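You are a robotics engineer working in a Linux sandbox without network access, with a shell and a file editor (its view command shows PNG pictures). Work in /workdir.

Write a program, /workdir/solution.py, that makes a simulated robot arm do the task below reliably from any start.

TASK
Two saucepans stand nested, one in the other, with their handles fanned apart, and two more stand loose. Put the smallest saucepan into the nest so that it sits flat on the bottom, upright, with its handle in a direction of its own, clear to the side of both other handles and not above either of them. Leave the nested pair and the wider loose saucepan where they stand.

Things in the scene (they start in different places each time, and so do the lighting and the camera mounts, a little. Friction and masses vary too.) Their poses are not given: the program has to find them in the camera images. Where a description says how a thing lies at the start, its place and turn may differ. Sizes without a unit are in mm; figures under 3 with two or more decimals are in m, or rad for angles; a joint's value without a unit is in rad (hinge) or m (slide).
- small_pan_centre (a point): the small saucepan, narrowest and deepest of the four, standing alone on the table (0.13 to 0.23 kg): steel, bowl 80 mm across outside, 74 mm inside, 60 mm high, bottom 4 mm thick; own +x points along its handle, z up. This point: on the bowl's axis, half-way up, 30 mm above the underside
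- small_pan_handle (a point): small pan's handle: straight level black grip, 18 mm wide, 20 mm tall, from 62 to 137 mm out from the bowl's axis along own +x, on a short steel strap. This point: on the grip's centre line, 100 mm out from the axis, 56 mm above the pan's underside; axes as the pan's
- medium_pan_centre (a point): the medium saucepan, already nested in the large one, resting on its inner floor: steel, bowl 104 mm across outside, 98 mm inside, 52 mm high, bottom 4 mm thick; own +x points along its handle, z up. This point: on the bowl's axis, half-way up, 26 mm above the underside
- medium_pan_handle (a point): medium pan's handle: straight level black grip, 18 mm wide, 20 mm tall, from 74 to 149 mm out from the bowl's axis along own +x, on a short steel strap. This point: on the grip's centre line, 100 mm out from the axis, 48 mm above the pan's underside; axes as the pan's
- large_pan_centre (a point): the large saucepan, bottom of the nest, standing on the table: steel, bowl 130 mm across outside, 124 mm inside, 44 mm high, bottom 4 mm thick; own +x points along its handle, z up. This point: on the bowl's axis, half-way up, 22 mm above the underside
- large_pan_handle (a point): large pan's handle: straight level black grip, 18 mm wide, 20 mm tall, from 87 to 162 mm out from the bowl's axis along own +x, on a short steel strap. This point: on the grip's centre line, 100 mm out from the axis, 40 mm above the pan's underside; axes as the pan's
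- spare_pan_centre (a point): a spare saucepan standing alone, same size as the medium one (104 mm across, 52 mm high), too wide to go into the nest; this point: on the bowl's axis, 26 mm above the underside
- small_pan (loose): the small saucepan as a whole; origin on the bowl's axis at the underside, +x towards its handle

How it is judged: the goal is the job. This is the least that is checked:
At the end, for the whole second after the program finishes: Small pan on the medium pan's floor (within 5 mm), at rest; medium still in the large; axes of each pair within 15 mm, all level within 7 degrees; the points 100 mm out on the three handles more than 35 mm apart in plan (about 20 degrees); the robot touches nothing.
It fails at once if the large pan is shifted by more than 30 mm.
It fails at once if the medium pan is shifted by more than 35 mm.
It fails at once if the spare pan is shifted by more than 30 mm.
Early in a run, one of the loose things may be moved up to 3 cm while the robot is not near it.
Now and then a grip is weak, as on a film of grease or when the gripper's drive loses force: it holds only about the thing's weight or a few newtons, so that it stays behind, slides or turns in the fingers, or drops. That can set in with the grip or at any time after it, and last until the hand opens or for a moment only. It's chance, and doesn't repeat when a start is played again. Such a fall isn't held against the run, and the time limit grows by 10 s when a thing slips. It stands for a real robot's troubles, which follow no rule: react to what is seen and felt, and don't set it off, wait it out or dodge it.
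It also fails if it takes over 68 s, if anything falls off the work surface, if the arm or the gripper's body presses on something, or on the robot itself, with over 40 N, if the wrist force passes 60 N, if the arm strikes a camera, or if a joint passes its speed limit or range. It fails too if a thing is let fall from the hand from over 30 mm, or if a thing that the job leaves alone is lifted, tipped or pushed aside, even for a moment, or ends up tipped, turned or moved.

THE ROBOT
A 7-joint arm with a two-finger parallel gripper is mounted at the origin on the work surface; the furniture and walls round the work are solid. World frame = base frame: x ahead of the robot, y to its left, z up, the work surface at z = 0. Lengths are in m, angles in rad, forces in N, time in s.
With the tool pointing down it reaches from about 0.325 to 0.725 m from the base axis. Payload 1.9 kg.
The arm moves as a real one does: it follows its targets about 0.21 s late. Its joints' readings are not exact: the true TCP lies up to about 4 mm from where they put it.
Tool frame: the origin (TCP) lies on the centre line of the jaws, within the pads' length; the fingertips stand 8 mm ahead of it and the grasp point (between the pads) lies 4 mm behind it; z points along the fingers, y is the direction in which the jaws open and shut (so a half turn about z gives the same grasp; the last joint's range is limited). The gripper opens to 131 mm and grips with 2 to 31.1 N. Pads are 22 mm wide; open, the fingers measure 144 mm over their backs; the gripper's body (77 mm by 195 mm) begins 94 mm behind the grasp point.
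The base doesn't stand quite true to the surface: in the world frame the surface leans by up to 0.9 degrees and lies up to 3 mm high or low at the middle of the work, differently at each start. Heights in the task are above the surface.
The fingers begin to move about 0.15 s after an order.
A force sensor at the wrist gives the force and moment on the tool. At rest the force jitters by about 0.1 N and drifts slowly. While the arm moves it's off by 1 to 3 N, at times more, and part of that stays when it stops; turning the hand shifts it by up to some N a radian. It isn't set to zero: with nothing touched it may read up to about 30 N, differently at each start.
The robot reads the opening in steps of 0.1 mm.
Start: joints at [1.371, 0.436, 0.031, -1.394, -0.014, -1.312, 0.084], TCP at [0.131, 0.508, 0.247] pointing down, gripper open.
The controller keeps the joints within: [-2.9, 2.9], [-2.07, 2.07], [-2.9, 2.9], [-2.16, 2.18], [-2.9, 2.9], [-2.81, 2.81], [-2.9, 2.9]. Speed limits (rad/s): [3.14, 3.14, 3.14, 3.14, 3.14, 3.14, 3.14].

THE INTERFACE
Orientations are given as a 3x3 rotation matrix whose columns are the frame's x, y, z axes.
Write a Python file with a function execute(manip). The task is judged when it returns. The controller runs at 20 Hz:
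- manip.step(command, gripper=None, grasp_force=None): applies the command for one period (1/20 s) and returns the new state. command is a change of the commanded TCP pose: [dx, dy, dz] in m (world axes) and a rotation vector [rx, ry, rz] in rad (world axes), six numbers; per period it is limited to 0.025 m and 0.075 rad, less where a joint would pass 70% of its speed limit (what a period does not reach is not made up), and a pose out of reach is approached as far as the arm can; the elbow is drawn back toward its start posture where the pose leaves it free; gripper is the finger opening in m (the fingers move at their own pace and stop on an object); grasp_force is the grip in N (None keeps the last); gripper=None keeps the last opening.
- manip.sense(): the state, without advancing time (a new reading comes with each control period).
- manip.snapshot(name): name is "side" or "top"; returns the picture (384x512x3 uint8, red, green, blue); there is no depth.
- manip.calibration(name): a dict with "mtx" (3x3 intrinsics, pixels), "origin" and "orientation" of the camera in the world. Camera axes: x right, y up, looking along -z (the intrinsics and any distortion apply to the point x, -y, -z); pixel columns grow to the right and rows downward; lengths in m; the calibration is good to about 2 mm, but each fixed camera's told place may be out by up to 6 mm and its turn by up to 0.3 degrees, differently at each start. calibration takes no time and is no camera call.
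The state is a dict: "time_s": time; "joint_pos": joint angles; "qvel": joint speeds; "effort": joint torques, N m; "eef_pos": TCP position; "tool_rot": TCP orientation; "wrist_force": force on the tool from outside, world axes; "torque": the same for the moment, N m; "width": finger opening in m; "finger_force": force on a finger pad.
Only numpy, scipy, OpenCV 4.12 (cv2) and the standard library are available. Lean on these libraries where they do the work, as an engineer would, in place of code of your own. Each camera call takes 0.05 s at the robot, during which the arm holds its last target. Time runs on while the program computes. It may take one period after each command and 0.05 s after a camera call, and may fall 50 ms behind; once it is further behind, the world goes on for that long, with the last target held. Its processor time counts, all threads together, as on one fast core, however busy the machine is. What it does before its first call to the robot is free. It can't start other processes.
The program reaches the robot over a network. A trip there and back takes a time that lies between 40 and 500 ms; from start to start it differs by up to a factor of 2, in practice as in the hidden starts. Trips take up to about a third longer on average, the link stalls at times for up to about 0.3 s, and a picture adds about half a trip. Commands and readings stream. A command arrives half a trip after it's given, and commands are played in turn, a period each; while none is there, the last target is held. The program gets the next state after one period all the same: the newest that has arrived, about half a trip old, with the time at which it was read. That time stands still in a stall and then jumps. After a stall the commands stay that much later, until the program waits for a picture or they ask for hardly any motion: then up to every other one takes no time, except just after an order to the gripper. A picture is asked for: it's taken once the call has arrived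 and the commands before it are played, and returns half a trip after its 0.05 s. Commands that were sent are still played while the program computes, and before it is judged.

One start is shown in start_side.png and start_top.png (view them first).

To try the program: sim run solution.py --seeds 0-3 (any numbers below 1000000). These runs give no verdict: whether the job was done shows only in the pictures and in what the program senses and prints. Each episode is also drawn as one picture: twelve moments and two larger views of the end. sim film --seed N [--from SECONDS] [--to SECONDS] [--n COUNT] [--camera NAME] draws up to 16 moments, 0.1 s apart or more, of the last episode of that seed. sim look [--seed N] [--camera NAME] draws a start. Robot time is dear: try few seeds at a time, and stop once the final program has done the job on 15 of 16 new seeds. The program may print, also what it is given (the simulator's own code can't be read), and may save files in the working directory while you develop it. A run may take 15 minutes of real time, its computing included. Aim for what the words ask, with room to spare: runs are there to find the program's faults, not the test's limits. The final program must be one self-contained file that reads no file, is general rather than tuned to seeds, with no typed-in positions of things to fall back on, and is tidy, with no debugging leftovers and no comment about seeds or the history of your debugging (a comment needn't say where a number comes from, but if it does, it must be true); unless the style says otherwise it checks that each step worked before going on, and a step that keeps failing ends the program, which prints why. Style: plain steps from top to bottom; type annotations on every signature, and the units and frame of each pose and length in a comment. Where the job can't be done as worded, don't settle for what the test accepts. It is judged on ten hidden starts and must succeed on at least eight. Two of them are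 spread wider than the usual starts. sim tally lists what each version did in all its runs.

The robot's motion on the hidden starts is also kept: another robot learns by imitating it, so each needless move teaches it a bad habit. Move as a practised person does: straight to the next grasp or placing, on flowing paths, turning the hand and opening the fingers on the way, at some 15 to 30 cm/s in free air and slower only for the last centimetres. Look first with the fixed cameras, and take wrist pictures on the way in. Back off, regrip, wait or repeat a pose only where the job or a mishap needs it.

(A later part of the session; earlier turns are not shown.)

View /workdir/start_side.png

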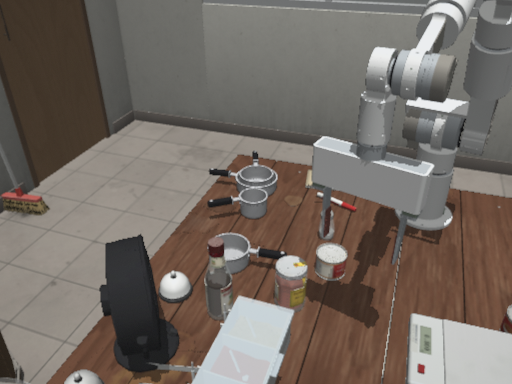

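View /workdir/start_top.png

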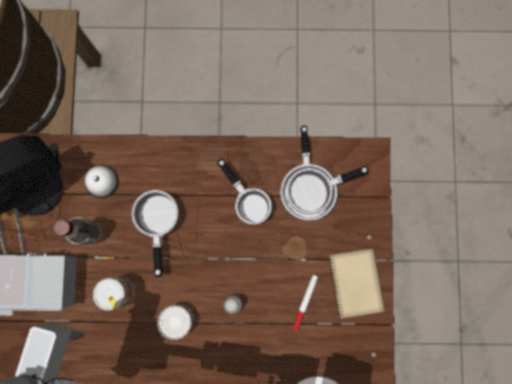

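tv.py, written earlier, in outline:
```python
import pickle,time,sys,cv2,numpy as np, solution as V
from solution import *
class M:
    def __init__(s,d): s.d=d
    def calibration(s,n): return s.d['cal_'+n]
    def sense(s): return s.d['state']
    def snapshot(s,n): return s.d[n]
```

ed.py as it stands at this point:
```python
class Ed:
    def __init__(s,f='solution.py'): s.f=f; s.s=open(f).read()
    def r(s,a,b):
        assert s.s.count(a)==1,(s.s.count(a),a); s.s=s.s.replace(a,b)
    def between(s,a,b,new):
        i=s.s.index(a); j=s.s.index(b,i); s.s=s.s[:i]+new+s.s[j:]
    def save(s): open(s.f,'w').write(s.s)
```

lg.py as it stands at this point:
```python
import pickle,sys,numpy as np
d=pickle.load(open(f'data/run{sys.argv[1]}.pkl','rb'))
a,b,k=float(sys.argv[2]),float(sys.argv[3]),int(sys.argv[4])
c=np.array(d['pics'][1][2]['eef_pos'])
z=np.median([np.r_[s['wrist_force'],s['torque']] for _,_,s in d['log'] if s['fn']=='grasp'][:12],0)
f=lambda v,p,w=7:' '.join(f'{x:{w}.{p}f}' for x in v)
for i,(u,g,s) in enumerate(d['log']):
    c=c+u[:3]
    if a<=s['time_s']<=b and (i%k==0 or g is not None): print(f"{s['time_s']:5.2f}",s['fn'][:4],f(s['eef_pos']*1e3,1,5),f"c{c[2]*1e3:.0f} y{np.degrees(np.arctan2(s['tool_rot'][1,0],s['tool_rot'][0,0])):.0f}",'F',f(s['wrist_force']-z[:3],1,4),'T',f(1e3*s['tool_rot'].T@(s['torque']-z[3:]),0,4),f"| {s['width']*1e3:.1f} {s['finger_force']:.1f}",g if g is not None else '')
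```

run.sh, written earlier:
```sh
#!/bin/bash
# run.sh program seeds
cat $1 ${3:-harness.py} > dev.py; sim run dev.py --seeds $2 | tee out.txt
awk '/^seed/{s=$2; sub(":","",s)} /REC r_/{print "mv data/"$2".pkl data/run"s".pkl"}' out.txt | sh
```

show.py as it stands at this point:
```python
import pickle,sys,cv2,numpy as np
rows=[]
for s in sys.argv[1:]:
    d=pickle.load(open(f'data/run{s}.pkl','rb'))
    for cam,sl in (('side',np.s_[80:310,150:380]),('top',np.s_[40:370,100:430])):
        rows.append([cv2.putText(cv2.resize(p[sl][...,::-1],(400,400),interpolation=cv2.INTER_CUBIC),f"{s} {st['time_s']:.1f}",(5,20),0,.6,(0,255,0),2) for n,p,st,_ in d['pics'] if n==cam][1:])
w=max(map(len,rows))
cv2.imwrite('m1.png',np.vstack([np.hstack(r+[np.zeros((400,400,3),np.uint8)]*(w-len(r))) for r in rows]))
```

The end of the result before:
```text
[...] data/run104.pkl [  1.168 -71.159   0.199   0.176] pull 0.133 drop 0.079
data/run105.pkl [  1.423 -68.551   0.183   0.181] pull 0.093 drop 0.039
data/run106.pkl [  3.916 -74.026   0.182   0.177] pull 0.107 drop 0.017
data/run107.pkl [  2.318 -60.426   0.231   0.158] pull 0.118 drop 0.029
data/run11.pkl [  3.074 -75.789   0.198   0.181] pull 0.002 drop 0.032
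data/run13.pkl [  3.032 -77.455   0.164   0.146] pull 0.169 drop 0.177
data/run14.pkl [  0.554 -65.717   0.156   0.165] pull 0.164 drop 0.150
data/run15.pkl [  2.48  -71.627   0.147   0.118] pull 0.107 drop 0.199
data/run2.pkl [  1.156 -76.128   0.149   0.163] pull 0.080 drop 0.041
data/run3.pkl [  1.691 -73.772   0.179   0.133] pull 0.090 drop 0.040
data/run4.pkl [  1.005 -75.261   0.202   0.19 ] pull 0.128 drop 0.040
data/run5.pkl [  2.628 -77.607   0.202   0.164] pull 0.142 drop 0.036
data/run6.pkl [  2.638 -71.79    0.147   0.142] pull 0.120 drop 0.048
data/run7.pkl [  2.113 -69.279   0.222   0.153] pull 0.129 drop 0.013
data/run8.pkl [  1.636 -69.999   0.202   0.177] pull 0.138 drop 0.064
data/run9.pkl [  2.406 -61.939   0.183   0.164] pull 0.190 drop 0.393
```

```bash
cd /workdir; python3 - <<'E'
from tv import *
d0=pickle.load(open('data/s0.pkl','rb'))
d=dict(d0,top=cv2.imread('looks/top_77.png')[...,::-1]); top=Camera(M(d),'top',.4); top.look()
L=find_loose(top,LARGE,'l',[]); m=MEDIUM._replace(pos=L.pos+BOTTOM*UP,nested=True)
print(np.degrees(L.yaw))
for p in (L,m):
    s=match((top,),p,p.pos[None],turn(YAWS)); i=np.argsort(-s)[:6]; print(np.degrees(YAWS[i]),s[i]-np.median(s))
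for y in YAWS[i]:
    f,c=fit((top,),m._replace(rot=turn(y)),.01,swing=(0,0,.15),count=80); print(np.degrees([y,f.yaw]),(f.pos-L.pos)*1e3,c)
cv2.imwrite('m1.png',draw(d['top'],top,[L],4)[400:1000,900:1700])
E
```

View /workdir/m1.png

```text
76.85710755654759
[ 76. 156. 152.  80. -60. 140.] [0.122 0.111 0.084 0.066 0.059 0.055]
[ 80.  76. 140.  60.  56. 136.] [0.14  0.13  0.093 0.036 0.034 0.034]
[80.    78.287] [0.548 0.171 4.   ] 0.47220146656036377
[76.    78.245] [0.453 0.187 4.   ] 0.47197747230529785
[140.   141.13] [0.387 0.209 4.   ] 0.373950332403183
[60.    58.754] [0.346 0.087 4.   ] 0.30687448382377625
[56.    58.741] [0.339 0.099 4.   ] 0.3073452413082123
[136.    141.114] [0.45  0.217 4.   ] 0.37429580092430115
```

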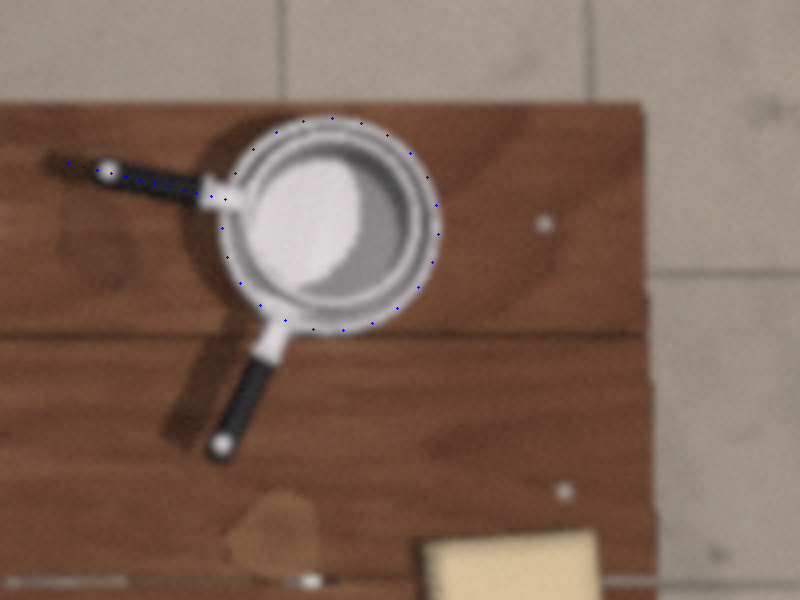

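```bash
cd /workdir; python3 - <<'E'
from ed import Ed
e=Ed()
e.r("    # The grip is a dark bar between the bright strap and a bright rivet.","    # The grip is a black bar (shadows on the table are brown) between the bright strap and rivet.")
e.r('''    for side in (across, -across):
        total += cue(0.1, contrast(camera.red, grip + 0.014 * side, grip + 0.005 * side) / 0.7, grip + 0.014 * side)
''','''    brown = np.maximum(sample(camera.red, grip) - sample(camera.blue, grip) - 0.12, 0)
    for side in (across, -across):
        edge = contrast(camera.red, grip + 0.014 * side, grip + 0.005 * side)
        total += cue(0.1, edge * np.exp(-8 * brown) / 0.7, grip + 0.014 * side)
''')
e.r("np.linspace(-np.pi, np.pi, 90,","np.linspace(-np.pi, np.pi, 120,"); e.r("YAWS[::9]","YAWS[::12]")
e.r("np.argmax(sum(match((top,), pan, pan.pos[None], others) for pan in (large, medium)))","np.argmax(np.maximum(*(match((top,), pan, pan.pos[None], others) for pan in (large, medium))))")
e.r("ACCELERATION = 0.7","ACCELERATION = 0.6")
e.save()
E
OPENBLAS_NUM_THREADS=1 python3 t5.py | cut -c1-70 | head -8; ./run.sh solution.py 104,20,23,25,52,77 | grep -v -E "REC|drawn"
```

```text
looks/top_58.png the nest's two handles are not both to be seen
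139 [  0.338 -77.939   0.126   0.077   0.445   0.449] [  4.18  -59.989
data/run0.pkl [  2.317 -64.968   0.206   0.18 ] pull 0.132 drop 0.043
data/run1.pkl [  1.296 -71.212   0.19    0.196] pull 0.123 drop 0.141
data/run10.pkl [  2.318 -63.393   0.196   0.176] pull 0.099 drop 0.029
data/run100.pkl [  1.734 -62.027   0.193   0.116] pull 0.128 drop 0.02
data/run101.pkl [  2.743 -71.807   0.235   0.175] pull 0.099 drop 0.05
data/run102.pkl [  1.644 -68.751   0.17    0.096] pull 0.115 drop 0.06
seed 104: ran (64.55 s, 2.52 s of it while the program computed)
  peaks (forces smoothed over 0.04 s; joint_speed as a share of its limit): {'wrist_N': 13.97, 'joint_speed': 0.41}
  printed:
      0.9 survey: L Pan([545.3 -92.3  -0.1] yaw 109 tilt 0.0) M Pan([544.4 -93.1   2.9] yaw 38 tilt 0.0) Pan([438.9 225.8   0.3] yaw 82 tilt 0.0)
      0.9 plan: hold+1 out 0.078 open 0.046 -0.942
      3.6 fit: Pan([438.6 225.5   0.3] yaw 82 tilt 0.0) 0.480
      3.6 plan: hold+1 out 0.078 open 0.046 -0.942
      9.7 fit: Pan([ 541.9 -109.4   68.4] yaw -53 tilt 1.6) 0.195
      9.8 fit: Pan([519.1 -66.3  16.5] yaw -54 tilt 18.5) 0.143
    The pan met the nest too high up; lining it up again.
     12.6 fit: Pan([547.1 -62.6  71.6] yaw -55 tilt 2.5) 0.098
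     12.6 fit: Pan([ 597.3 -137.7  -12.1] yaw -55 tilt 66.8) 0.134
     18.4 fit: Pan([535.4 -86.4   6.5] yaw -54 tilt 0.0) 0.240
     18.4 fit: Pan([536.2 -87.9   6.4] yaw -53 tilt 1.2) 0.243
    Mishap: the pan is not seen to sit flat in the nest.
     24.1 find_fallen: Pan([520.9 -85.4  15.8] yaw -54 tilt 13.5) 0.385
     24.1 plan: hold-1 out 0.078 open 0.032 -0.942
     28.3 fit: Pan([521.5 -85.9  15.8] yaw -54 tilt 13.5) 0.294
     28.6 fit: Pan([521.5 -86.1  15.8] yaw -54 tilt 13.5) 0.284
     28.6 fit: Pan([521.6 -85.8  15.8] yaw -54 tilt 13.5) 0.283
     28.7 plan: hold-1 out 0.078 open 0.032 -0.942
     34.3 fit: Pan([539.3 -79.8  69.9] yaw -55 tilt 3.5) 0.103
     34.4 fit: Pan([ 548.7 -105.8   58.9] yaw -54 tilt 6.3) 0.150
    The pan met the nest too high up; lining it up again.
     36.8 fit: Pan([ 547.  -123.    85.8] yaw -55 tilt 1.8) 0.098
     36.9 fit: Pan([ 575.8 -148.5   52.6] yaw -55 tilt 32.4) 0.118
     41.8 fit: Pan([535.4 -89.3   5.8] yaw -55 tilt 0.0) 0.226
     41.8 fit: Pan([538.7 -83.5   9.3] yaw -53 tilt 9.7) 0.262
    Mishap: the pan is not seen to sit flat in the nest.
     47.5 find_fallen: Pan([528.5 -84.5   6.9] yaw -54 tilt 2.4) 0.447
     47.5 plan: hold-1 out 0.078 open 0.032 -0.942
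     51.6 fit: Pan([560.2 -80.8   6.9] yaw -54 tilt 2.4) 0.122
     51.9 fit: Pan([528.8 -85.4   6.9] yaw -54 tilt 2.4) 0.252
     51.9 fit: Pan([528.5 -85.1   6.9] yaw -56 tilt 2.4) 0.251
     52.0 plan: hold-1 out 0.078 open 0.032 -0.942
     57.8 fit: Pan([ 545.4 -108.1   66.8] yaw -54 tilt 2.9) 0.172
     57.9 fit: Pan([ 545.5 -108.    66.7] yaw -54 tilt 3.0) 0.172
     63.1 fit: Pan([534.4 -80.2   5.9] yaw -55 tilt 0.0) 0.279
     63.1 fit: Pan([533.8 -80.7   6. ] yaw -55 tilt 0.8) 0.280
    Done: the small pan sits in the nest.
seed 20: ran (16.07 s, 0.41 s of it while the program computed)
  peaks (forces smoothed over 0.04 s; joint_speed as a share of its limit): {'wrist_N': 7.36, 'joint_speed': 0.24}
  printed:
      1.0 survey: L Pan([549.2 -85.9   3.7] yaw -101 tilt 0.0) M Pan([546.3 -85.2   7.4] yaw -163 tilt 0.0) Pan([479.2 374.7  -3.2] yaw 59 tilt 0.0)
      1.0 plan: hold+1 out 0.078 open 0.032 1.152
      3.8 fit: Pan([478.  350.9  -3.2] yaw 59 tilt 0.0) 0.480
      3.8 plan: hold+1 out 0.078 open 0.046 1.152
     10.3 fit: Pan([547.6 -88.1  79.6] yaw 65 tilt 0.3) 0.468
     10.4 fit: Pan([547.7 -88.2  79.5] yaw 66 tilt 0.3) 0.465
     14.6 fit: Pan([545.4 -86.1  10.1] yaw 65 tilt 0.0) 0.529
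     14.6 fit: Pan([545.7 -87.3  11.5] yaw 65 tilt 1.8) 0.536
    Done: the small pan sits in the nest.
seed 23: ran (16.31 s, 0.39 s of it while the program computed)
  peaks (forces smoothed over 0.04 s; joint_speed as a share of its limit): {'wrist_N': 7.77, 'joint_speed': 0.29}
  printed:
      1.1 survey: L Pan([528.1  29.4   2.4] yaw -12 tilt 0.0) M Pan([528.7  31.5   5. ] yaw -86 tilt 0.0) Pan([559.4 231.8  -0.1] yaw -122 tilt 0.0)
      1.1 plan: hold-1 out 0.078 open 0.046 -2.513
      4.4 fit: Pan([570.9 211.   -0.1] yaw -122 tilt 0.0) 0.446
      4.4 plan: hold-1 out 0.078 open 0.046 -2.513
     10.2 fit: Pan([528.4  30.4  75.7] yaw -144 tilt 3.5) 0.332
     10.3 fit: Pan([528.4  30.2  75.4] yaw -144 tilt 3.5) 0.332
     14.8 fit: Pan([529.   31.3   8.4] yaw -141 tilt 0.0) 0.414
     14.8 fit: Pan([525.8  30.9   8.8] yaw -146 tilt 3.5) 0.439
    Done: the small pan sits in the nest.
seed 25: ran (15.1 s, 0.38 s of it while the program computed)
  peaks (forces smoothed over 0.04 s; joint_speed as a share of its limit): {'wrist_N': 7.0, 'joint_speed': 0.16}
  printed:
      0.9 survey: L Pan([495.9 -46.8   2.4] yaw 110 tilt 0.0) M Pan([499.2 -48.4   5.2] yaw 47 tilt 0.0) Pan([357.5 363.8  -0.9] yaw 51 tilt 0.0)
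      0.9 plan: hold+1 out 0.078 open 0.046 -0.628
      3.3 fit: Pan([357.1 363.6  -0.9] yaw 51 tilt 0.0) 0.535
      3.3 plan: hold+1 out 0.078 open 0.046 -0.628
      9.8 fit: Pan([499.1 -52.7  77.9] yaw -35 tilt 1.3) 0.282
      9.8 fit: Pan([498.7 -52.9  78.1] yaw -35 tilt 1.3) 0.281
     13.6 fit: Pan([499.2 -48.    9.6] yaw -35 tilt 0.0) 0.493
     13.6 fit: Pan([498.9 -51.   10.3] yaw -33 tilt 2.5) 0.506
    Done: the small pan sits in the nest.
seed 52: ran (17.74 s, 0.47 s of it while the program computed)
  peaks (forces smoothed over 0.04 s; joint_speed as a share of its limit): {'wrist_N': 6.28, 'joint_speed': 0.26}
  printed:
      1.1 survey: L Pan([501.3 -37.4   1.2] yaw -24 tilt 0.0) M Pan([502.3 -35.1   3.9] yaw -101 tilt 0.0) Pan([514.6 107.7  -0.1] yaw -179 tilt 0.0)
      1.1 plan: hold-1 out 0.078 open 0.046 -3.142
      4.4 fit: Pan([514.2 107.7  -0.1] yaw -179 tilt 0.0) 0.482
      4.4 plan: hold-1 out 0.078 open 0.046 -3.142
      9.3 fit: Pan([496.4 -49.3  83. ] yaw -179 tilt 2.8) 0.195
      9.4 fit: Pan([495.2 -44.9  65.1] yaw 180 tilt 8.1) 0.338
     11.6 fit: Pan([495.6 -51.5 100.7] yaw -179 tilt 3.3) 0.214
     11.7 fit: Pan([494.1 -44.1  82.2] yaw 179 tilt 9.0) 0.339
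     16.2 fit: Pan([504.3 -33.8   7.3] yaw -180 tilt 0.0) 0.403
     16.2 fit: Pan([504.9 -32.2   7.3] yaw -178 tilt 1.5) 0.405
    Done: the small pan sits in the nest.
seed 77: ran (15.84 s, 0.36 s of it while the program computed)
  peaks (forces smoothed over 0.04 s; joint_speed as a share of its limit): {'wrist_N': 8.77, 'joint_speed': 0.43}
  printed:
      1.2 survey: L Pan([572.4  27.1   1.7] yaw 154 tilt 0.0) M Pan([573.4  27.6   4.5] yaw 78 tilt 0.0) Pan([453.1 284.7   0.1] yaw 175 tilt 0.0)
      1.2 plan: hold-1 out 0.078 open 0.046 -2.199
      3.9 fit: Pan([453.5 284.5   0.1] yaw 175 tilt 0.0) 0.511
      3.9 plan: hold-1 out 0.078 open 0.046 -2.199
      9.9 fit: Pan([577.4  24.3  76.6] yaw -127 tilt 1.0) 0.222
     10.0 fit: Pan([577.4  24.5  76.9] yaw -127 tilt 1.0) 0.221
     14.3 fit: Pan([573.2  27.5   8.7] yaw -127 tilt 0.0) 0.314
     14.3 fit: Pan([570.2  22.8   6.4] yaw -123 tilt 12.9) 0.335
    Done: the small pan sits in the nest.
6 run
```

```bash
cd /workdir; python3 - <<'E'
from tv import *
d0=pickle.load(open('data/s0.pkl','rb'))
d=dict(d0,top=cv2.imread('looks/top_58.png')[...,::-1]); top=Camera(M(d),'top',.4); top.look()
L=find_loose(top,LARGE,'l',[]); m=MEDIUM._replace(pos=L.pos+BOTTOM*UP,nested=True)
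print(np.degrees(L.yaw))
for p in (L,m):
    s=match((top,),p,p.pos[None],turn(YAWS)); i=np.argsort(-s)[:7]; print(np.degrees(YAWS[i]),s[i]-np.median(s))
ims=[cv2.resize(draw(d['top'],top,[L],4)[400:1100,750:1450],(440,440))]
for s,idx in ((104,(3,4,5,6,7,8,9,10)),(52,(3,4)),(77,(4,))):
    r=pickle.load(open(f'data/run{s}.pkl','rb')); d={'cal_'+k:v for k,v in r['cal'].items()}
    for i in idx:
        n,p,st,_=r['pics'][i]; c=Camera(M(d),n,.4); z=c.project(np.array({104:[.54,-.09,.06],52:[.5,-.04,.06],77:[.57,.03,.06]}[s]))
        ims.append(cv2.putText(cv2.resize(cv2.getRectSubPix(p,(111,111),(int(z.real),int(z.imag)))[...,::-1],(440,440),interpolation=2),f"{s} {st['time_s']:.1f}",(5,20),0,.6,(0,255,0),2))
cv2.imwrite('m1.png',np.vstack([np.hstack(ims[i:i+4]) for i in range(0,12,4)]))
E
python3 lg.py 104 6.5 17 4; echo; python3 lg.py 52 6.6 8.6 2
```

View /workdir/m1.png

```text
15.904310315534874
[ 15.  18.  87. -57. -54. -60. -63.] [0.145 0.092 0.084 0.061 0.051 0.05  0.03 ]
[-60. -57.  87.  15.  18.  27.  90.] [0.102 0.066 0.044 0.038 0.034 0.027 0.023]
 6.58 carr 450.0 302.7 139.0 c178 y82 F  0.2 -0.0 -1.2 T   12  158  -10 | 18.1 30.1 
 6.80 carr 456.5 295.3 170.0 c178 y79 F -0.0  0.2 -1.6 T   38  158  -16 | 18.1 30.1 
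 7.00 carr 472.0 274.5 179.6 c178 y71 F -0.7  0.4 -1.7 T   54  167  -25 | 18.1 30.1 
 7.16 carr 491.7 245.9 180.7 c178 y61 F  0.0  0.7 -2.8 T   55  141  -13 | 18.1 30.1 
 7.40 carr 524.4 190.1 180.9 c178 y44 F  0.2  0.1 -2.7 T   43   99  -55 | 18.1 30.1 
 7.60 carr 547.6 139.9 180.7 c178 y29 F  0.8 -0.5 -1.7 T   24   80  -93 | 18.1 30.1 
 7.78 carr 564.9  92.0 180.6 c178 y16 F  0.2  0.5 -2.1 T   27   48  -97 | 18.1 30.1 
 8.00 carr 580.1  33.8 180.4 c178 y0 F -0.1 -0.1 -1.6 T   17   25  -97 | 18.1 30.1 
 8.19 carr 588.8 -18.7 180.2 c178 y-14 F  0.4 -0.5 -1.4 T   12   -4 -108 | 18.1 30.1 
 8.40 carr 592.9 -75.2 180.0 c165 y-30 F -0.5 -0.0 -2.5 T  -14   22 -134 | 18.1 30.1 
 8.61 carr 592.3 -121.2 179.3 c135 y-43 F  0.1 -0.8 -1.3 T  -70   22 -102 | 18.1 30.1 
 8.78 carr 591.2 -143.4 172.7 c123 y-49 F -0.2 -0.3 -1.2 T  -67   18 -111 | 18.1 30.1 
 9.84 lowe 590.1 -156.2 125.3 c123 y-54 F -0.3 -0.2 -2.1 T  -53  -31  -97 | 18.1 30.1 
10.05 lowe 590.1 -156.2 125.2 c121 y-54 F -0.3 -0.2 -2.1 T  -68  -32 -124 | 18.1 30.1 
10.24 lowe 590.3 -155.0 125.2 c109 y-54 F -0.3 -0.3 -1.8 T  -78    1 -147 | 18.1 30.1 
10.43 lowe 593.0 -146.5 123.5 c96 y-54 F  0.3 -0.2 -1.9 T  -29  -44 -120 | 18.1 30.1 
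10.63 lowe 594.5 -141.5 115.7 c82 y-54 F  0.4  0.1 -1.6 T  -51   -0 -120 | 18.1 30.1 
10.85 lowe 594.2 -140.7 101.1 c69 y-54 F -0.2 -0.4 -1.1 T  -92 -137 -135 | 18.1 30.1 
11.05 lowe 595.9 -143.2  90.4 c66 y-54 F -0.0 -2.2  4.9 T  -19 -133 -137 | 17.8 31.0 
11.25 lowe 594.6 -140.8  74.4 c89 y-54 F  1.1 -1.6  3.6 T   15 -224 -143 | 17.8 31.0 
11.42 lowe 594.4 -141.5  69.2 c118 y-54 F  1.1 -2.3  3.4 T   35   -3 -109 | 17.8 31.0 
11.64 lowe 591.0 -137.2  82.4 c129 y-54 F -0.9  0.4 -2.0 T -115  -70 -118 | 17.8 31.0 
12.72 lowe 594.1 -140.5 131.6 c129 y-54 F -0.1  0.1 -2.1 T  -74   -5 -104 | 17.8 31.0 
12.92 lowe 594.2 -140.5 131.7 c128 y-54 F -0.0  0.1 -2.0 T  -66  -12 -125 | 17.8 31.0 
13.11 lowe 594.3 -140.9 131.8 c116 y-54 F -0.2  0.4 -2.2 T  -31  -24  -96 | 17.8 31.0 
13.29 lowe 592.5 -149.2 131.3 c102 y-54 F  0.1  0.1 -2.0 T  -79    7 -110 | 17.8 31.0 
13.53 lowe 590.7 -155.6 121.0 c89 y-54 F -0.4 -0.5 -2.4 T  -74    3 -109 | 17.8 31.0 
13.69 lowe 590.5 -155.9 109.8 c75 y-54 F  0.1  0.1 -2.2 T  -59    2 -114 | 17.8 31.0 
13.90 lowe 590.5 -156.1  95.8 c66 y-54 F  0.2  0.0 -2.4 T  -85  -22 -126 | 17.8 31.0 
14.10 lowe 590.4 -156.3  82.4 c65 y-54 F -0.3  0.1 -1.7 T  -70   -5  -88 | 17.8 31.0 
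14.30 lowe 590.5 -155.8  71.1 c64 y-54 F  0.0  0.2 -2.0 T   46  -24  -86 | 17.8 31.0 
14.52 lowe 590.8 -156.1  68.0 c63 y-54 F  0.4  0.3 -1.9 T   79  -34  -72 | 17.8 31.0 
14.71 lowe 590.7 -156.1  66.7 c62 y-54 F  0.0  0.5 -1.8 T   98  -42  -58 | 17.8 31.0 
14.92 lowe 590.5 -156.3  65.4 c61 y-54 F  0.3  0.4 -1.8 T   87  -30  -56 | 17.8 31.0 
15.09 lowe 590.4 -156.3  64.5 c60 y-54 F  0.4  0.3 -1.7 T  104  -41  -68 | 17.8 31.0 
15.31 lowe 590.4 -156.3  63.4 c59 y-54 F  0.4  0.5 -1.7 T   90  -53  -65 | 17.8 31.0 
15.52 lowe 590.3 -156.3  62.3 c58 y-54 F  0.6  0.5 -1.8 T  102  -53  -60 | 17.8 31.0 
15.72 lowe 590.3 -156.3  61.3 c57 y-54 F  0.3  0.4 -1.7 T   96  -52  -63 | 17.8 31.0 
15.90 lowe 590.3 -156.3  60.4 c56 y-54 F  0.2  0.4 -1.7 T  110  -37  -65 | 17.8 31.0 
16.10 lowe 590.3 -156.3  59.4 c55 y-54 F  0.1  0.7 -1.8 T  104  -38  -71 | 17.8 31.0 
16.32 lowe 590.3 -156.3  58.3 c54 y-54 F  0.3  0.4 -1.6 T   90  -41  -70 | 17.8 31.0 
16.48  590.3 -156.3  57.6 c57 y-54 F  0.1  0.5 -2.0 T   98  -37  -59 | 17.8 31.0 0.046
16.68  590.3 -156.2  56.6 c57 y-54 F  0.4  0.7 -2.0 T   90  -76  -57 | 17.8 31.0 
16.88  590.1 -156.2  56.3 c57 y-54 F  0.5  0.3 -2.3 T  126  -10  -55 | 17.8 31.0 

 6.64 carr 434.7 106.1  58.8 c86 y1 F  0.1  0.3 -2.7 T  -14 -130    1 | 17.9 30.7 
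 6.78 carr 435.3 106.4  65.5 c95 y1 F -0.1  0.3 -2.5 T   -2 -143   -2 | 17.9 30.7 
 6.88 carr 435.5 106.4  70.8 c111 y1 F  0.1  0.2 -2.7 T  -25 -135    6 | 17.9 30.7 
 6.97 carr 435.6 106.4  75.0 c132 y1 F  0.1  0.2 -2.6 T   -9 -147    6 | 17.9 30.7 
 7.09 carr 435.6 106.4  81.3 c152 y1 F  0.1  0.0 -2.8 T   -6 -149    8 | 17.9 30.7 
 7.18 carr 435.3 106.4  87.2 c166 y1 F  0.3 -0.1 -3.1 T   -4 -164   13 | 17.9 30.7 
 7.28 carr 435.3 106.4  96.6 c175 y1 F  0.6 -0.1 -2.9 T   -7 -166    5 | 17.9 30.7 
 7.38 carr 435.6 106.2 113.1 c180 y1 F -0.2 -0.4 -3.3 T  -22 -158   30 | 17.9 30.7 
 7.42 carr 435.7 106.2 120.8 c180 y1 F -0.4 -0.5 -2.7 T  -32 -157  -11 | 17.9 30.7 
 7.58 carr 436.2 104.8 149.6 c180 y1 F -0.0  0.0 -2.3 T   36 -115   -9 | 17.9 30.7 
 7.69 carr 435.5  98.8 164.2 c180 y1 F -0.5  0.5 -2.1 T   30 -134   -3 | 17.9 30.7 
 7.78 carr 434.8  90.6 171.9 c178 y1 F -0.5  1.2 -1.8 T   59 -143   -9 | 17.9 30.7 
 7.89 carr 434.1  72.7 177.9 c171 y1 F  0.3  0.5 -3.1 T   45 -101    2 | 17.9 30.7 
 7.95 carr 433.2  61.0 179.3 c160 y1 F -0.1  0.4 -3.3 T   54 -151   11 | 17.9 30.7 
 8.07 carr 430.5  31.3 181.0 c146 y0 F -0.6  0.6 -2.2 T   74 -464    4 | 17.8 31.0 
 8.18 carr 428.5   7.5 180.4 c133 y0 F  1.0 -0.2 -2.2 T  -47 -123   12 | 17.8 31.0 
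 8.28 carr 427.1  -8.6 177.9 c127 y-0 F  0.3 -0.5 -2.5 T  -50 -161   -3 | 17.8 31.0 
 8.39 carr 426.1 -23.1 170.4 c127 y-0 F  0.0 -0.0 -2.0 T  -36 -133    3 | 17.8 31.0
```

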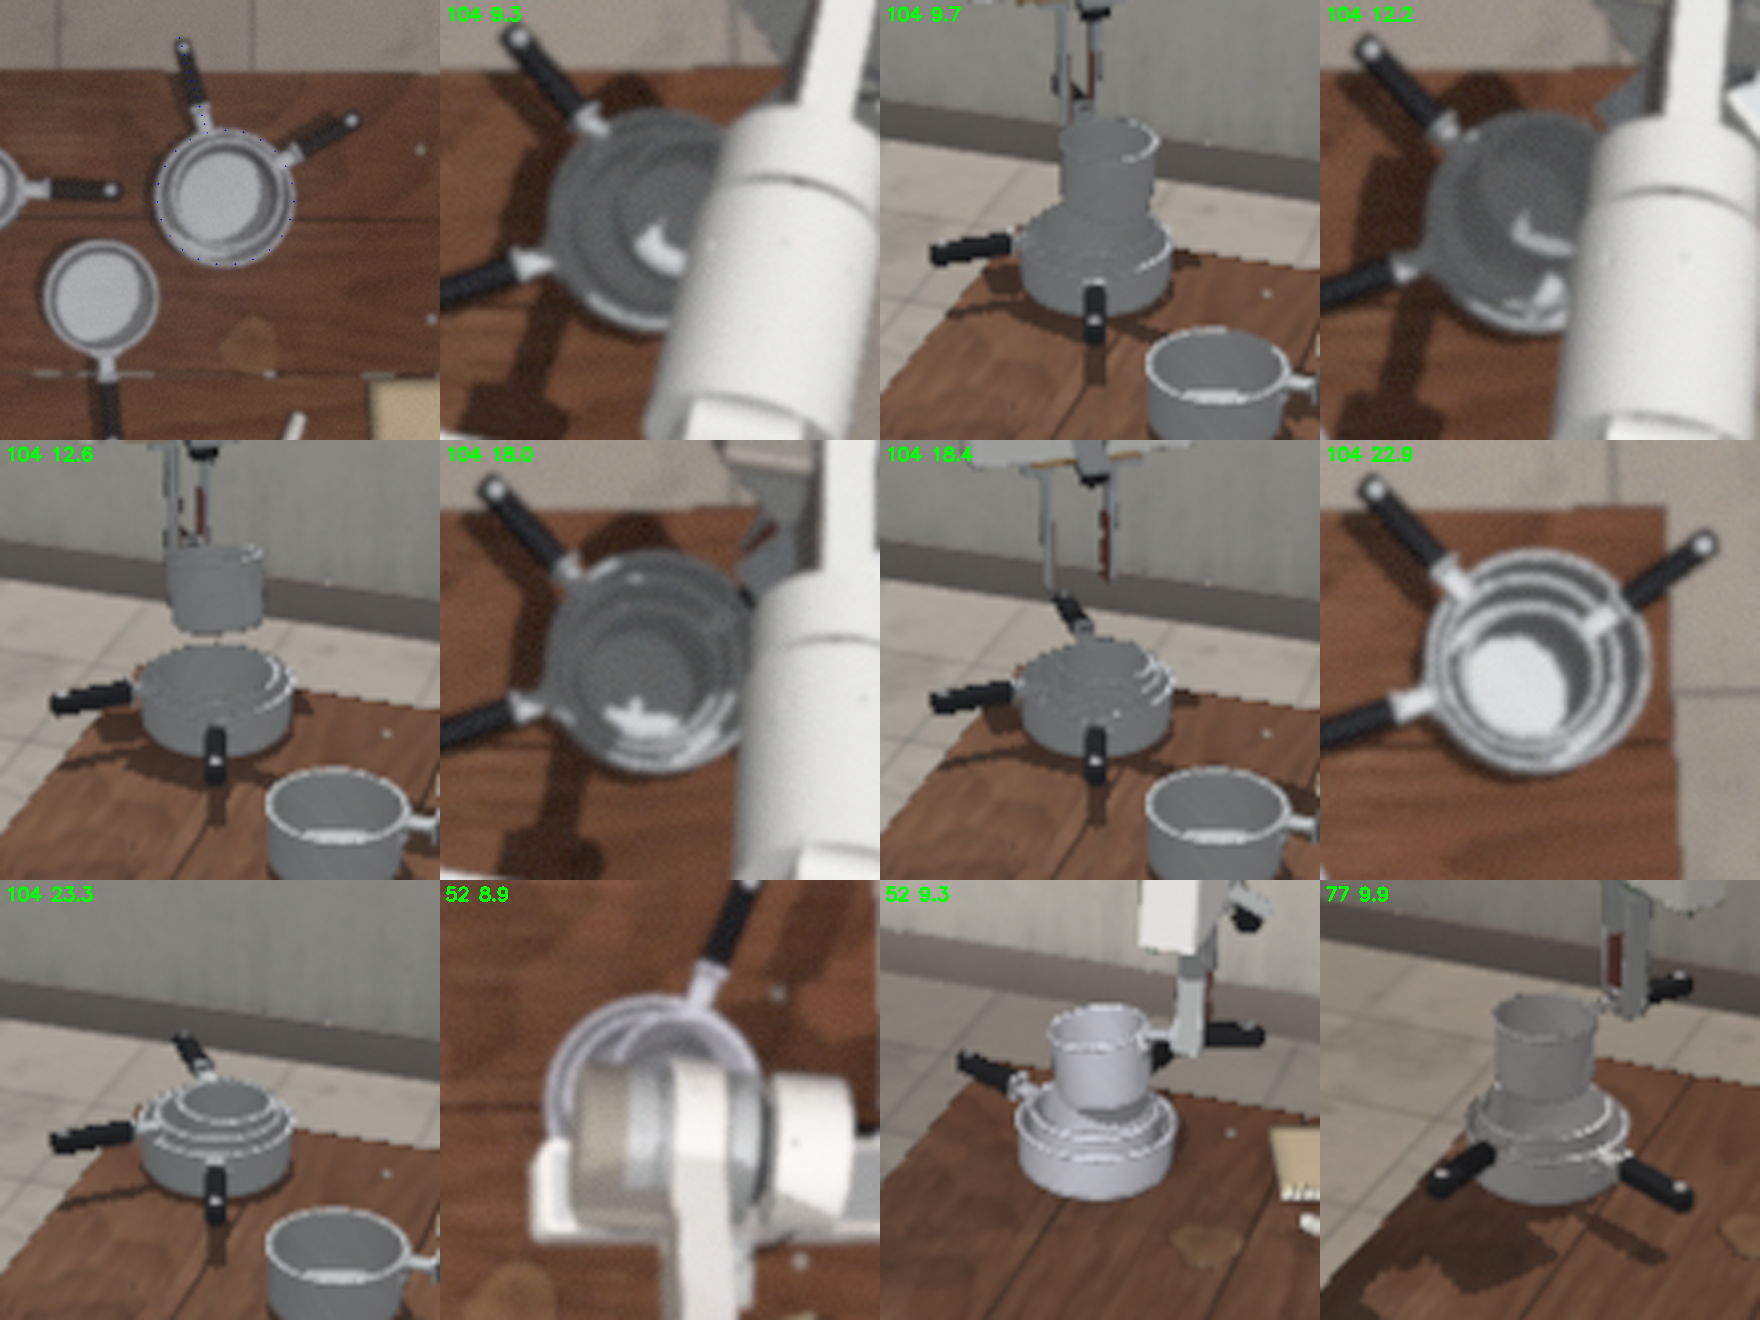

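```bash
cd /workdir; python3 - <<'E'
from ed import Ed
e=Ed()
e.r('''    def cue(weight: float, strength: np.ndarray, where: np.ndarray) -> np.ndarray:
        clear = sample(camera.clear, where)
        return weight * np.array([(np.tanh(strength) * sample(camera.changed, where) * clear).mean(1), clear.mean(1)])
''','''    def cue(weight: float, strength: np.ndarray, where: np.ndarray, faint: float = 0.0) -> np.ndarray:
        """A share `faint` of the weight is earned even by the weak contrasts left in the arm's shadow."""
        clear = sample(camera.clear, where)
        earned = (1 - faint) * np.tanh(strength) + faint * np.tanh(KK * strength)
        return weight * np.array([(earned * sample(camera.changed, where) * clear).mean(1), clear.mean(1)])
''')
e.r("(0.25 if pan.nested else 0.5), rim)","(0.25 if pan.nested else 0.5), rim, FF)")
e.r("rim - outward) / 0.25, rim)","rim - outward) / 0.25, rim, FF)")
e.r("np.abs(blue) / 0.7 + (blue - red) / 0.35, outline)","np.abs(blue) / OO + (blue - red) / 0.35, outline)")
e.r("ATTEMPTS = 5","ATTEMPTS = 5\nKK,FF,OO=6,0,.7")
e.f='sol_t.py'; e.save()
E
cat > t6.py <<'E'
from tv import M,draw,pickle,cv2,np
import sol_t as V
from sol_t import *
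import glob
np.set_printoptions(precision=1)
cases=[]
for f in sorted(glob.glob('data/run*.pkl')):
    s=int(f[8:-4])
    if s in (7,9,10,13,14,15,103,52): continue
    r=pickle.load(open(f,'rb')); d={'cal_'+k:v for k,v in r['cal'].items()}
    d.update(top=r['pics'][0][1],side=r['pics'][1][1],state=r['pics'][0][2])
    C=Cameras(Camera(M(d),'top',.4),Camera(M(d),'side',.6)); sc,sm=survey(C)
    g=[x[2] for x in r['log'] if x[2]['fn']=='carry'][0]; fl=np.round(wrap(sm.yaw-bearing(g['tool_rot'][:,0]))/np.pi)*np.pi
    H=[p for p in r['pics'] if p[2]['fn'][:3]=='low'][:2]; K=[p for p in r['pics'] if p[2]['fn'][:3]=='che'][:2]
    st=H[1][2]; rot=turn(bearing(st['tool_rot'][:,0])+fl); ex=SMALL._replace(pos=st['eef_pos']-rot@[.078,0,.052],rot=rot)
    gt=np.full(3,np.nan)
    if K and s!=104:
        d.update(top=K[0][1],side=K[1][1],state=K[1][2]); C.look()
        p,c=fit(C,in_nest(sc,ex.yaw)._replace(nested=True),.009,.003,(0,0,.05),100)
        gt=p.pos+st['eef_pos']-[x[2] for x in r['log'] if x[2]['fn'][:3]=='low'][-3]['eef_pos']
    d.update(top=H[0][1],side=H[1][1],state=st); C.look(); cases.append((s,C,ex,gt,d))
def held(C,ex,T):
    def score(o):
        return match(C,ex,ex.pos+o,ex.rot[None])-T*((o/[.005,.005,.003])**2).sum(1)/2
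    o,_=maximise(score,np.array([.016,.016,.008]),100); p=ex._replace(pos=ex.pos+o); return p,confidence(C,p)
R={}
for cfg in ((6,0,.7,0),(6,0,.7,.004),(6,.5,.7,0),(6,.5,.7,.004),(10,.5,.4,0),(10,.5,.4,.004),(6,.8,.4,.004)):
    V.KK,V.FF,V.OO=cfg[:3]
    for s,C,ex,gt,d in cases: R.setdefault(s,[]).append(held(C,ex,cfg[3]))
ims=[]
for s,C,ex,gt,d in cases:
    ref=ex.pos if np.isnan(gt[0]) else gt
    print('%3d'%s,'dr %5.1f %5.1f %5.1f'%tuple((gt-ex.pos)*1e3),*['|%3.0f%3.0f%3.0f %.2f'%(*((p.pos-ref)*1e3),c) for p,c in R[s]])
    if s in (104,11,77,106):
        p=R[s][5][0]; o=[]
        for c in C:
            z=c.project(p.pos+.03*UP); x,y=int(z.real),int(z.imag); o.append(draw(d[c.name],c,[p],5)[5*y-200:5*y+200,5*x-200:5*x+200])
        ims.append(np.vstack(o))
cv2.imwrite('m1.png',np.hstack(ims))
E
OPENBLAS_NUM_THREADS=1 python3 t6.py
```

View /workdir/m1.png

```text
  0 dr   1.9  -1.4   1.0 | -1  1 -4 0.34 | -1  1 -3 0.34 | -1  1 -3 0.40 | -1  1 -3 0.40 | -1  0 -4 0.44 | -1  1 -3 0.44 | -1  1 -3 0.48
  1 dr  -2.1   2.9  -0.7 | -2  0 -1 0.35 | -2 -0 -1 0.35 | -1  0 -1 0.43 | -2  0 -1 0.43 | -2  0 -1 0.47 | -2  0 -1 0.47 | -2  0 -1 0.51
100 dr  -2.1  -8.8   3.9 |  0  1  0 0.43 |  0  1 -0 0.43 |  1  1  0 0.53 |  1  1  0 0.53 |  1  1  0 0.57 |  1  1  0 0.57 |  1  1  0 0.62
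101 dr  -0.6  -2.9   0.9 |  0  1 -1 0.54 |  0  1 -1 0.54 | -0  1 -1 0.61 |  0  1 -1 0.61 |  0  1 -1 0.64 |  0  1 -1 0.64 | -0  1 -1 0.68
102 dr   3.6   2.1   0.7 | -1  1 -1 0.29 | -1  1 -1 0.29 | -1  1 -1 0.40 | -1  1  0 0.39 | -1  1 -0 0.44 | -1  1  0 0.44 | -1  1 -0 0.49
104 dr   nan   nan   nan | -4-16 -6 0.19 | -7 -6 -1 0.17 | -5-16 -6 0.24 | -7 -3  0 0.22 | -5-16 -6 0.28 | -7 -3  0 0.25 | -7 -3  0 0.28
105 dr   1.7  -3.3  -0.4 |  1  0 -2 0.39 |  1  0 -2 0.39 |  2 -0 -3 0.46 |  2 -0 -3 0.46 |  2 -1 -3 0.50 |  1 -0 -3 0.50 |  2 -0 -3 0.54
106 dr  -0.1 -12.3   3.3 |  0  0  1 0.26 |  0  1  1 0.26 |  0  0  0 0.35 |  0  0  0 0.35 |  0  0  0 0.40 |  0  0  0 0.40 |  0  0  0 0.44
107 dr  -2.0  -6.8   3.2 | -1  2  0 0.43 | -1  2 -0 0.43 | -0  1 -0 0.51 | -1  1  0 0.52 | -0  1 -0 0.55 | -1  1 -0 0.55 | -1  1  0 0.60
 11 dr   nan   nan   nan |  6-10 -7 0.18 |  4 -9  1 0.18 | -2 11 -6 0.21 |  5 -9 -1 0.21 | -2 10 -6 0.25 |  4 -9 -1 0.24 | -3 10 -6 0.27
  2 dr  -0.9  -6.5   1.9 | -1  1 -0 0.39 | -1  1 -0 0.39 | -1  1 -0 0.48 | -1  2 -0 0.48 | -1  2 -0 0.52 | -1  2 -0 0.52 | -1  2 -0 0.57
 20 dr   0.5  -4.2   1.5 |  1  1 -0 0.46 |  1  1 -0 0.46 |  1  1 -1 0.55 |  1  1 -1 0.56 |  1  1 -1 0.59 |  1  1 -1 0.59 |  1  1 -1 0.64
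 23 dr   3.4  -0.7   0.3 |  0  0  1 0.28 |  0  0  1 0.28 |  0  1  0 0.34 |  0  1  0 0.34 |  1  0  0 0.37 |  0  1  0 0.37 |  0  1 -1 0.41
 25 dr   0.0  -5.2   2.8 | -0 -1  0 0.27 | -0 -1  0 0.27 |  0 -1 -1 0.36 |  0 -0 -1 0.36 |  0 -1 -1 0.40 |  0 -0 -1 0.40 |  0  0 -1 0.45
  3 dr  -2.3 -11.5   6.3 | -2  1 -2 0.31 | -2  2 -2 0.30 | -2  1 -2 0.37 | -2  1 -2 0.37 | -1  1 -2 0.41 | -2  1 -2 0.41 | -1  1 -2 0.44
  4 dr  -4.2   1.5   0.6 |  1  1 -1 0.32 |  1  1 -1 0.32 |  1  0 -2 0.40 |  1  0 -2 0.40 |  1  0 -2 0.44 |  1  0 -2 0.44 |  1  0 -2 0.48
  5 dr  -2.8   0.6   2.0 | -0  0 -1 0.50 | -0  0 -1 0.50 | -0  0 -1 0.57 | -0  0 -2 0.57 | -0  0 -2 0.61 | -0  0 -2 0.61 | -0  0 -2 0.65
  6 dr   1.2  -1.3  -0.8 | -1  1  2 0.30 | -1  1  2 0.30 | -0  1  1 0.36 | -0  1  1 0.36 | -0  1  1 0.40 | -0  1  1 0.40 | -0  1  1 0.43
 77 dr   4.4  -2.6   0.7 | -0 -0  1 0.21 | -0  0  1 0.21 |  0  0  2 0.26 | -0  0  2 0.26 | -0  1  2 0.29 | -0  1  2 0.29 | -0  1  2 0.32
  8 dr  -2.7  -0.3  -1.1 | -1  2  1 0.36 | -1  2  1 0.36 | -0  2  1 0.45 | -1  2  1 0.45 | -0  2  1 0.50 | -0  2  1 0.50 | -1  2  2 0.54
```

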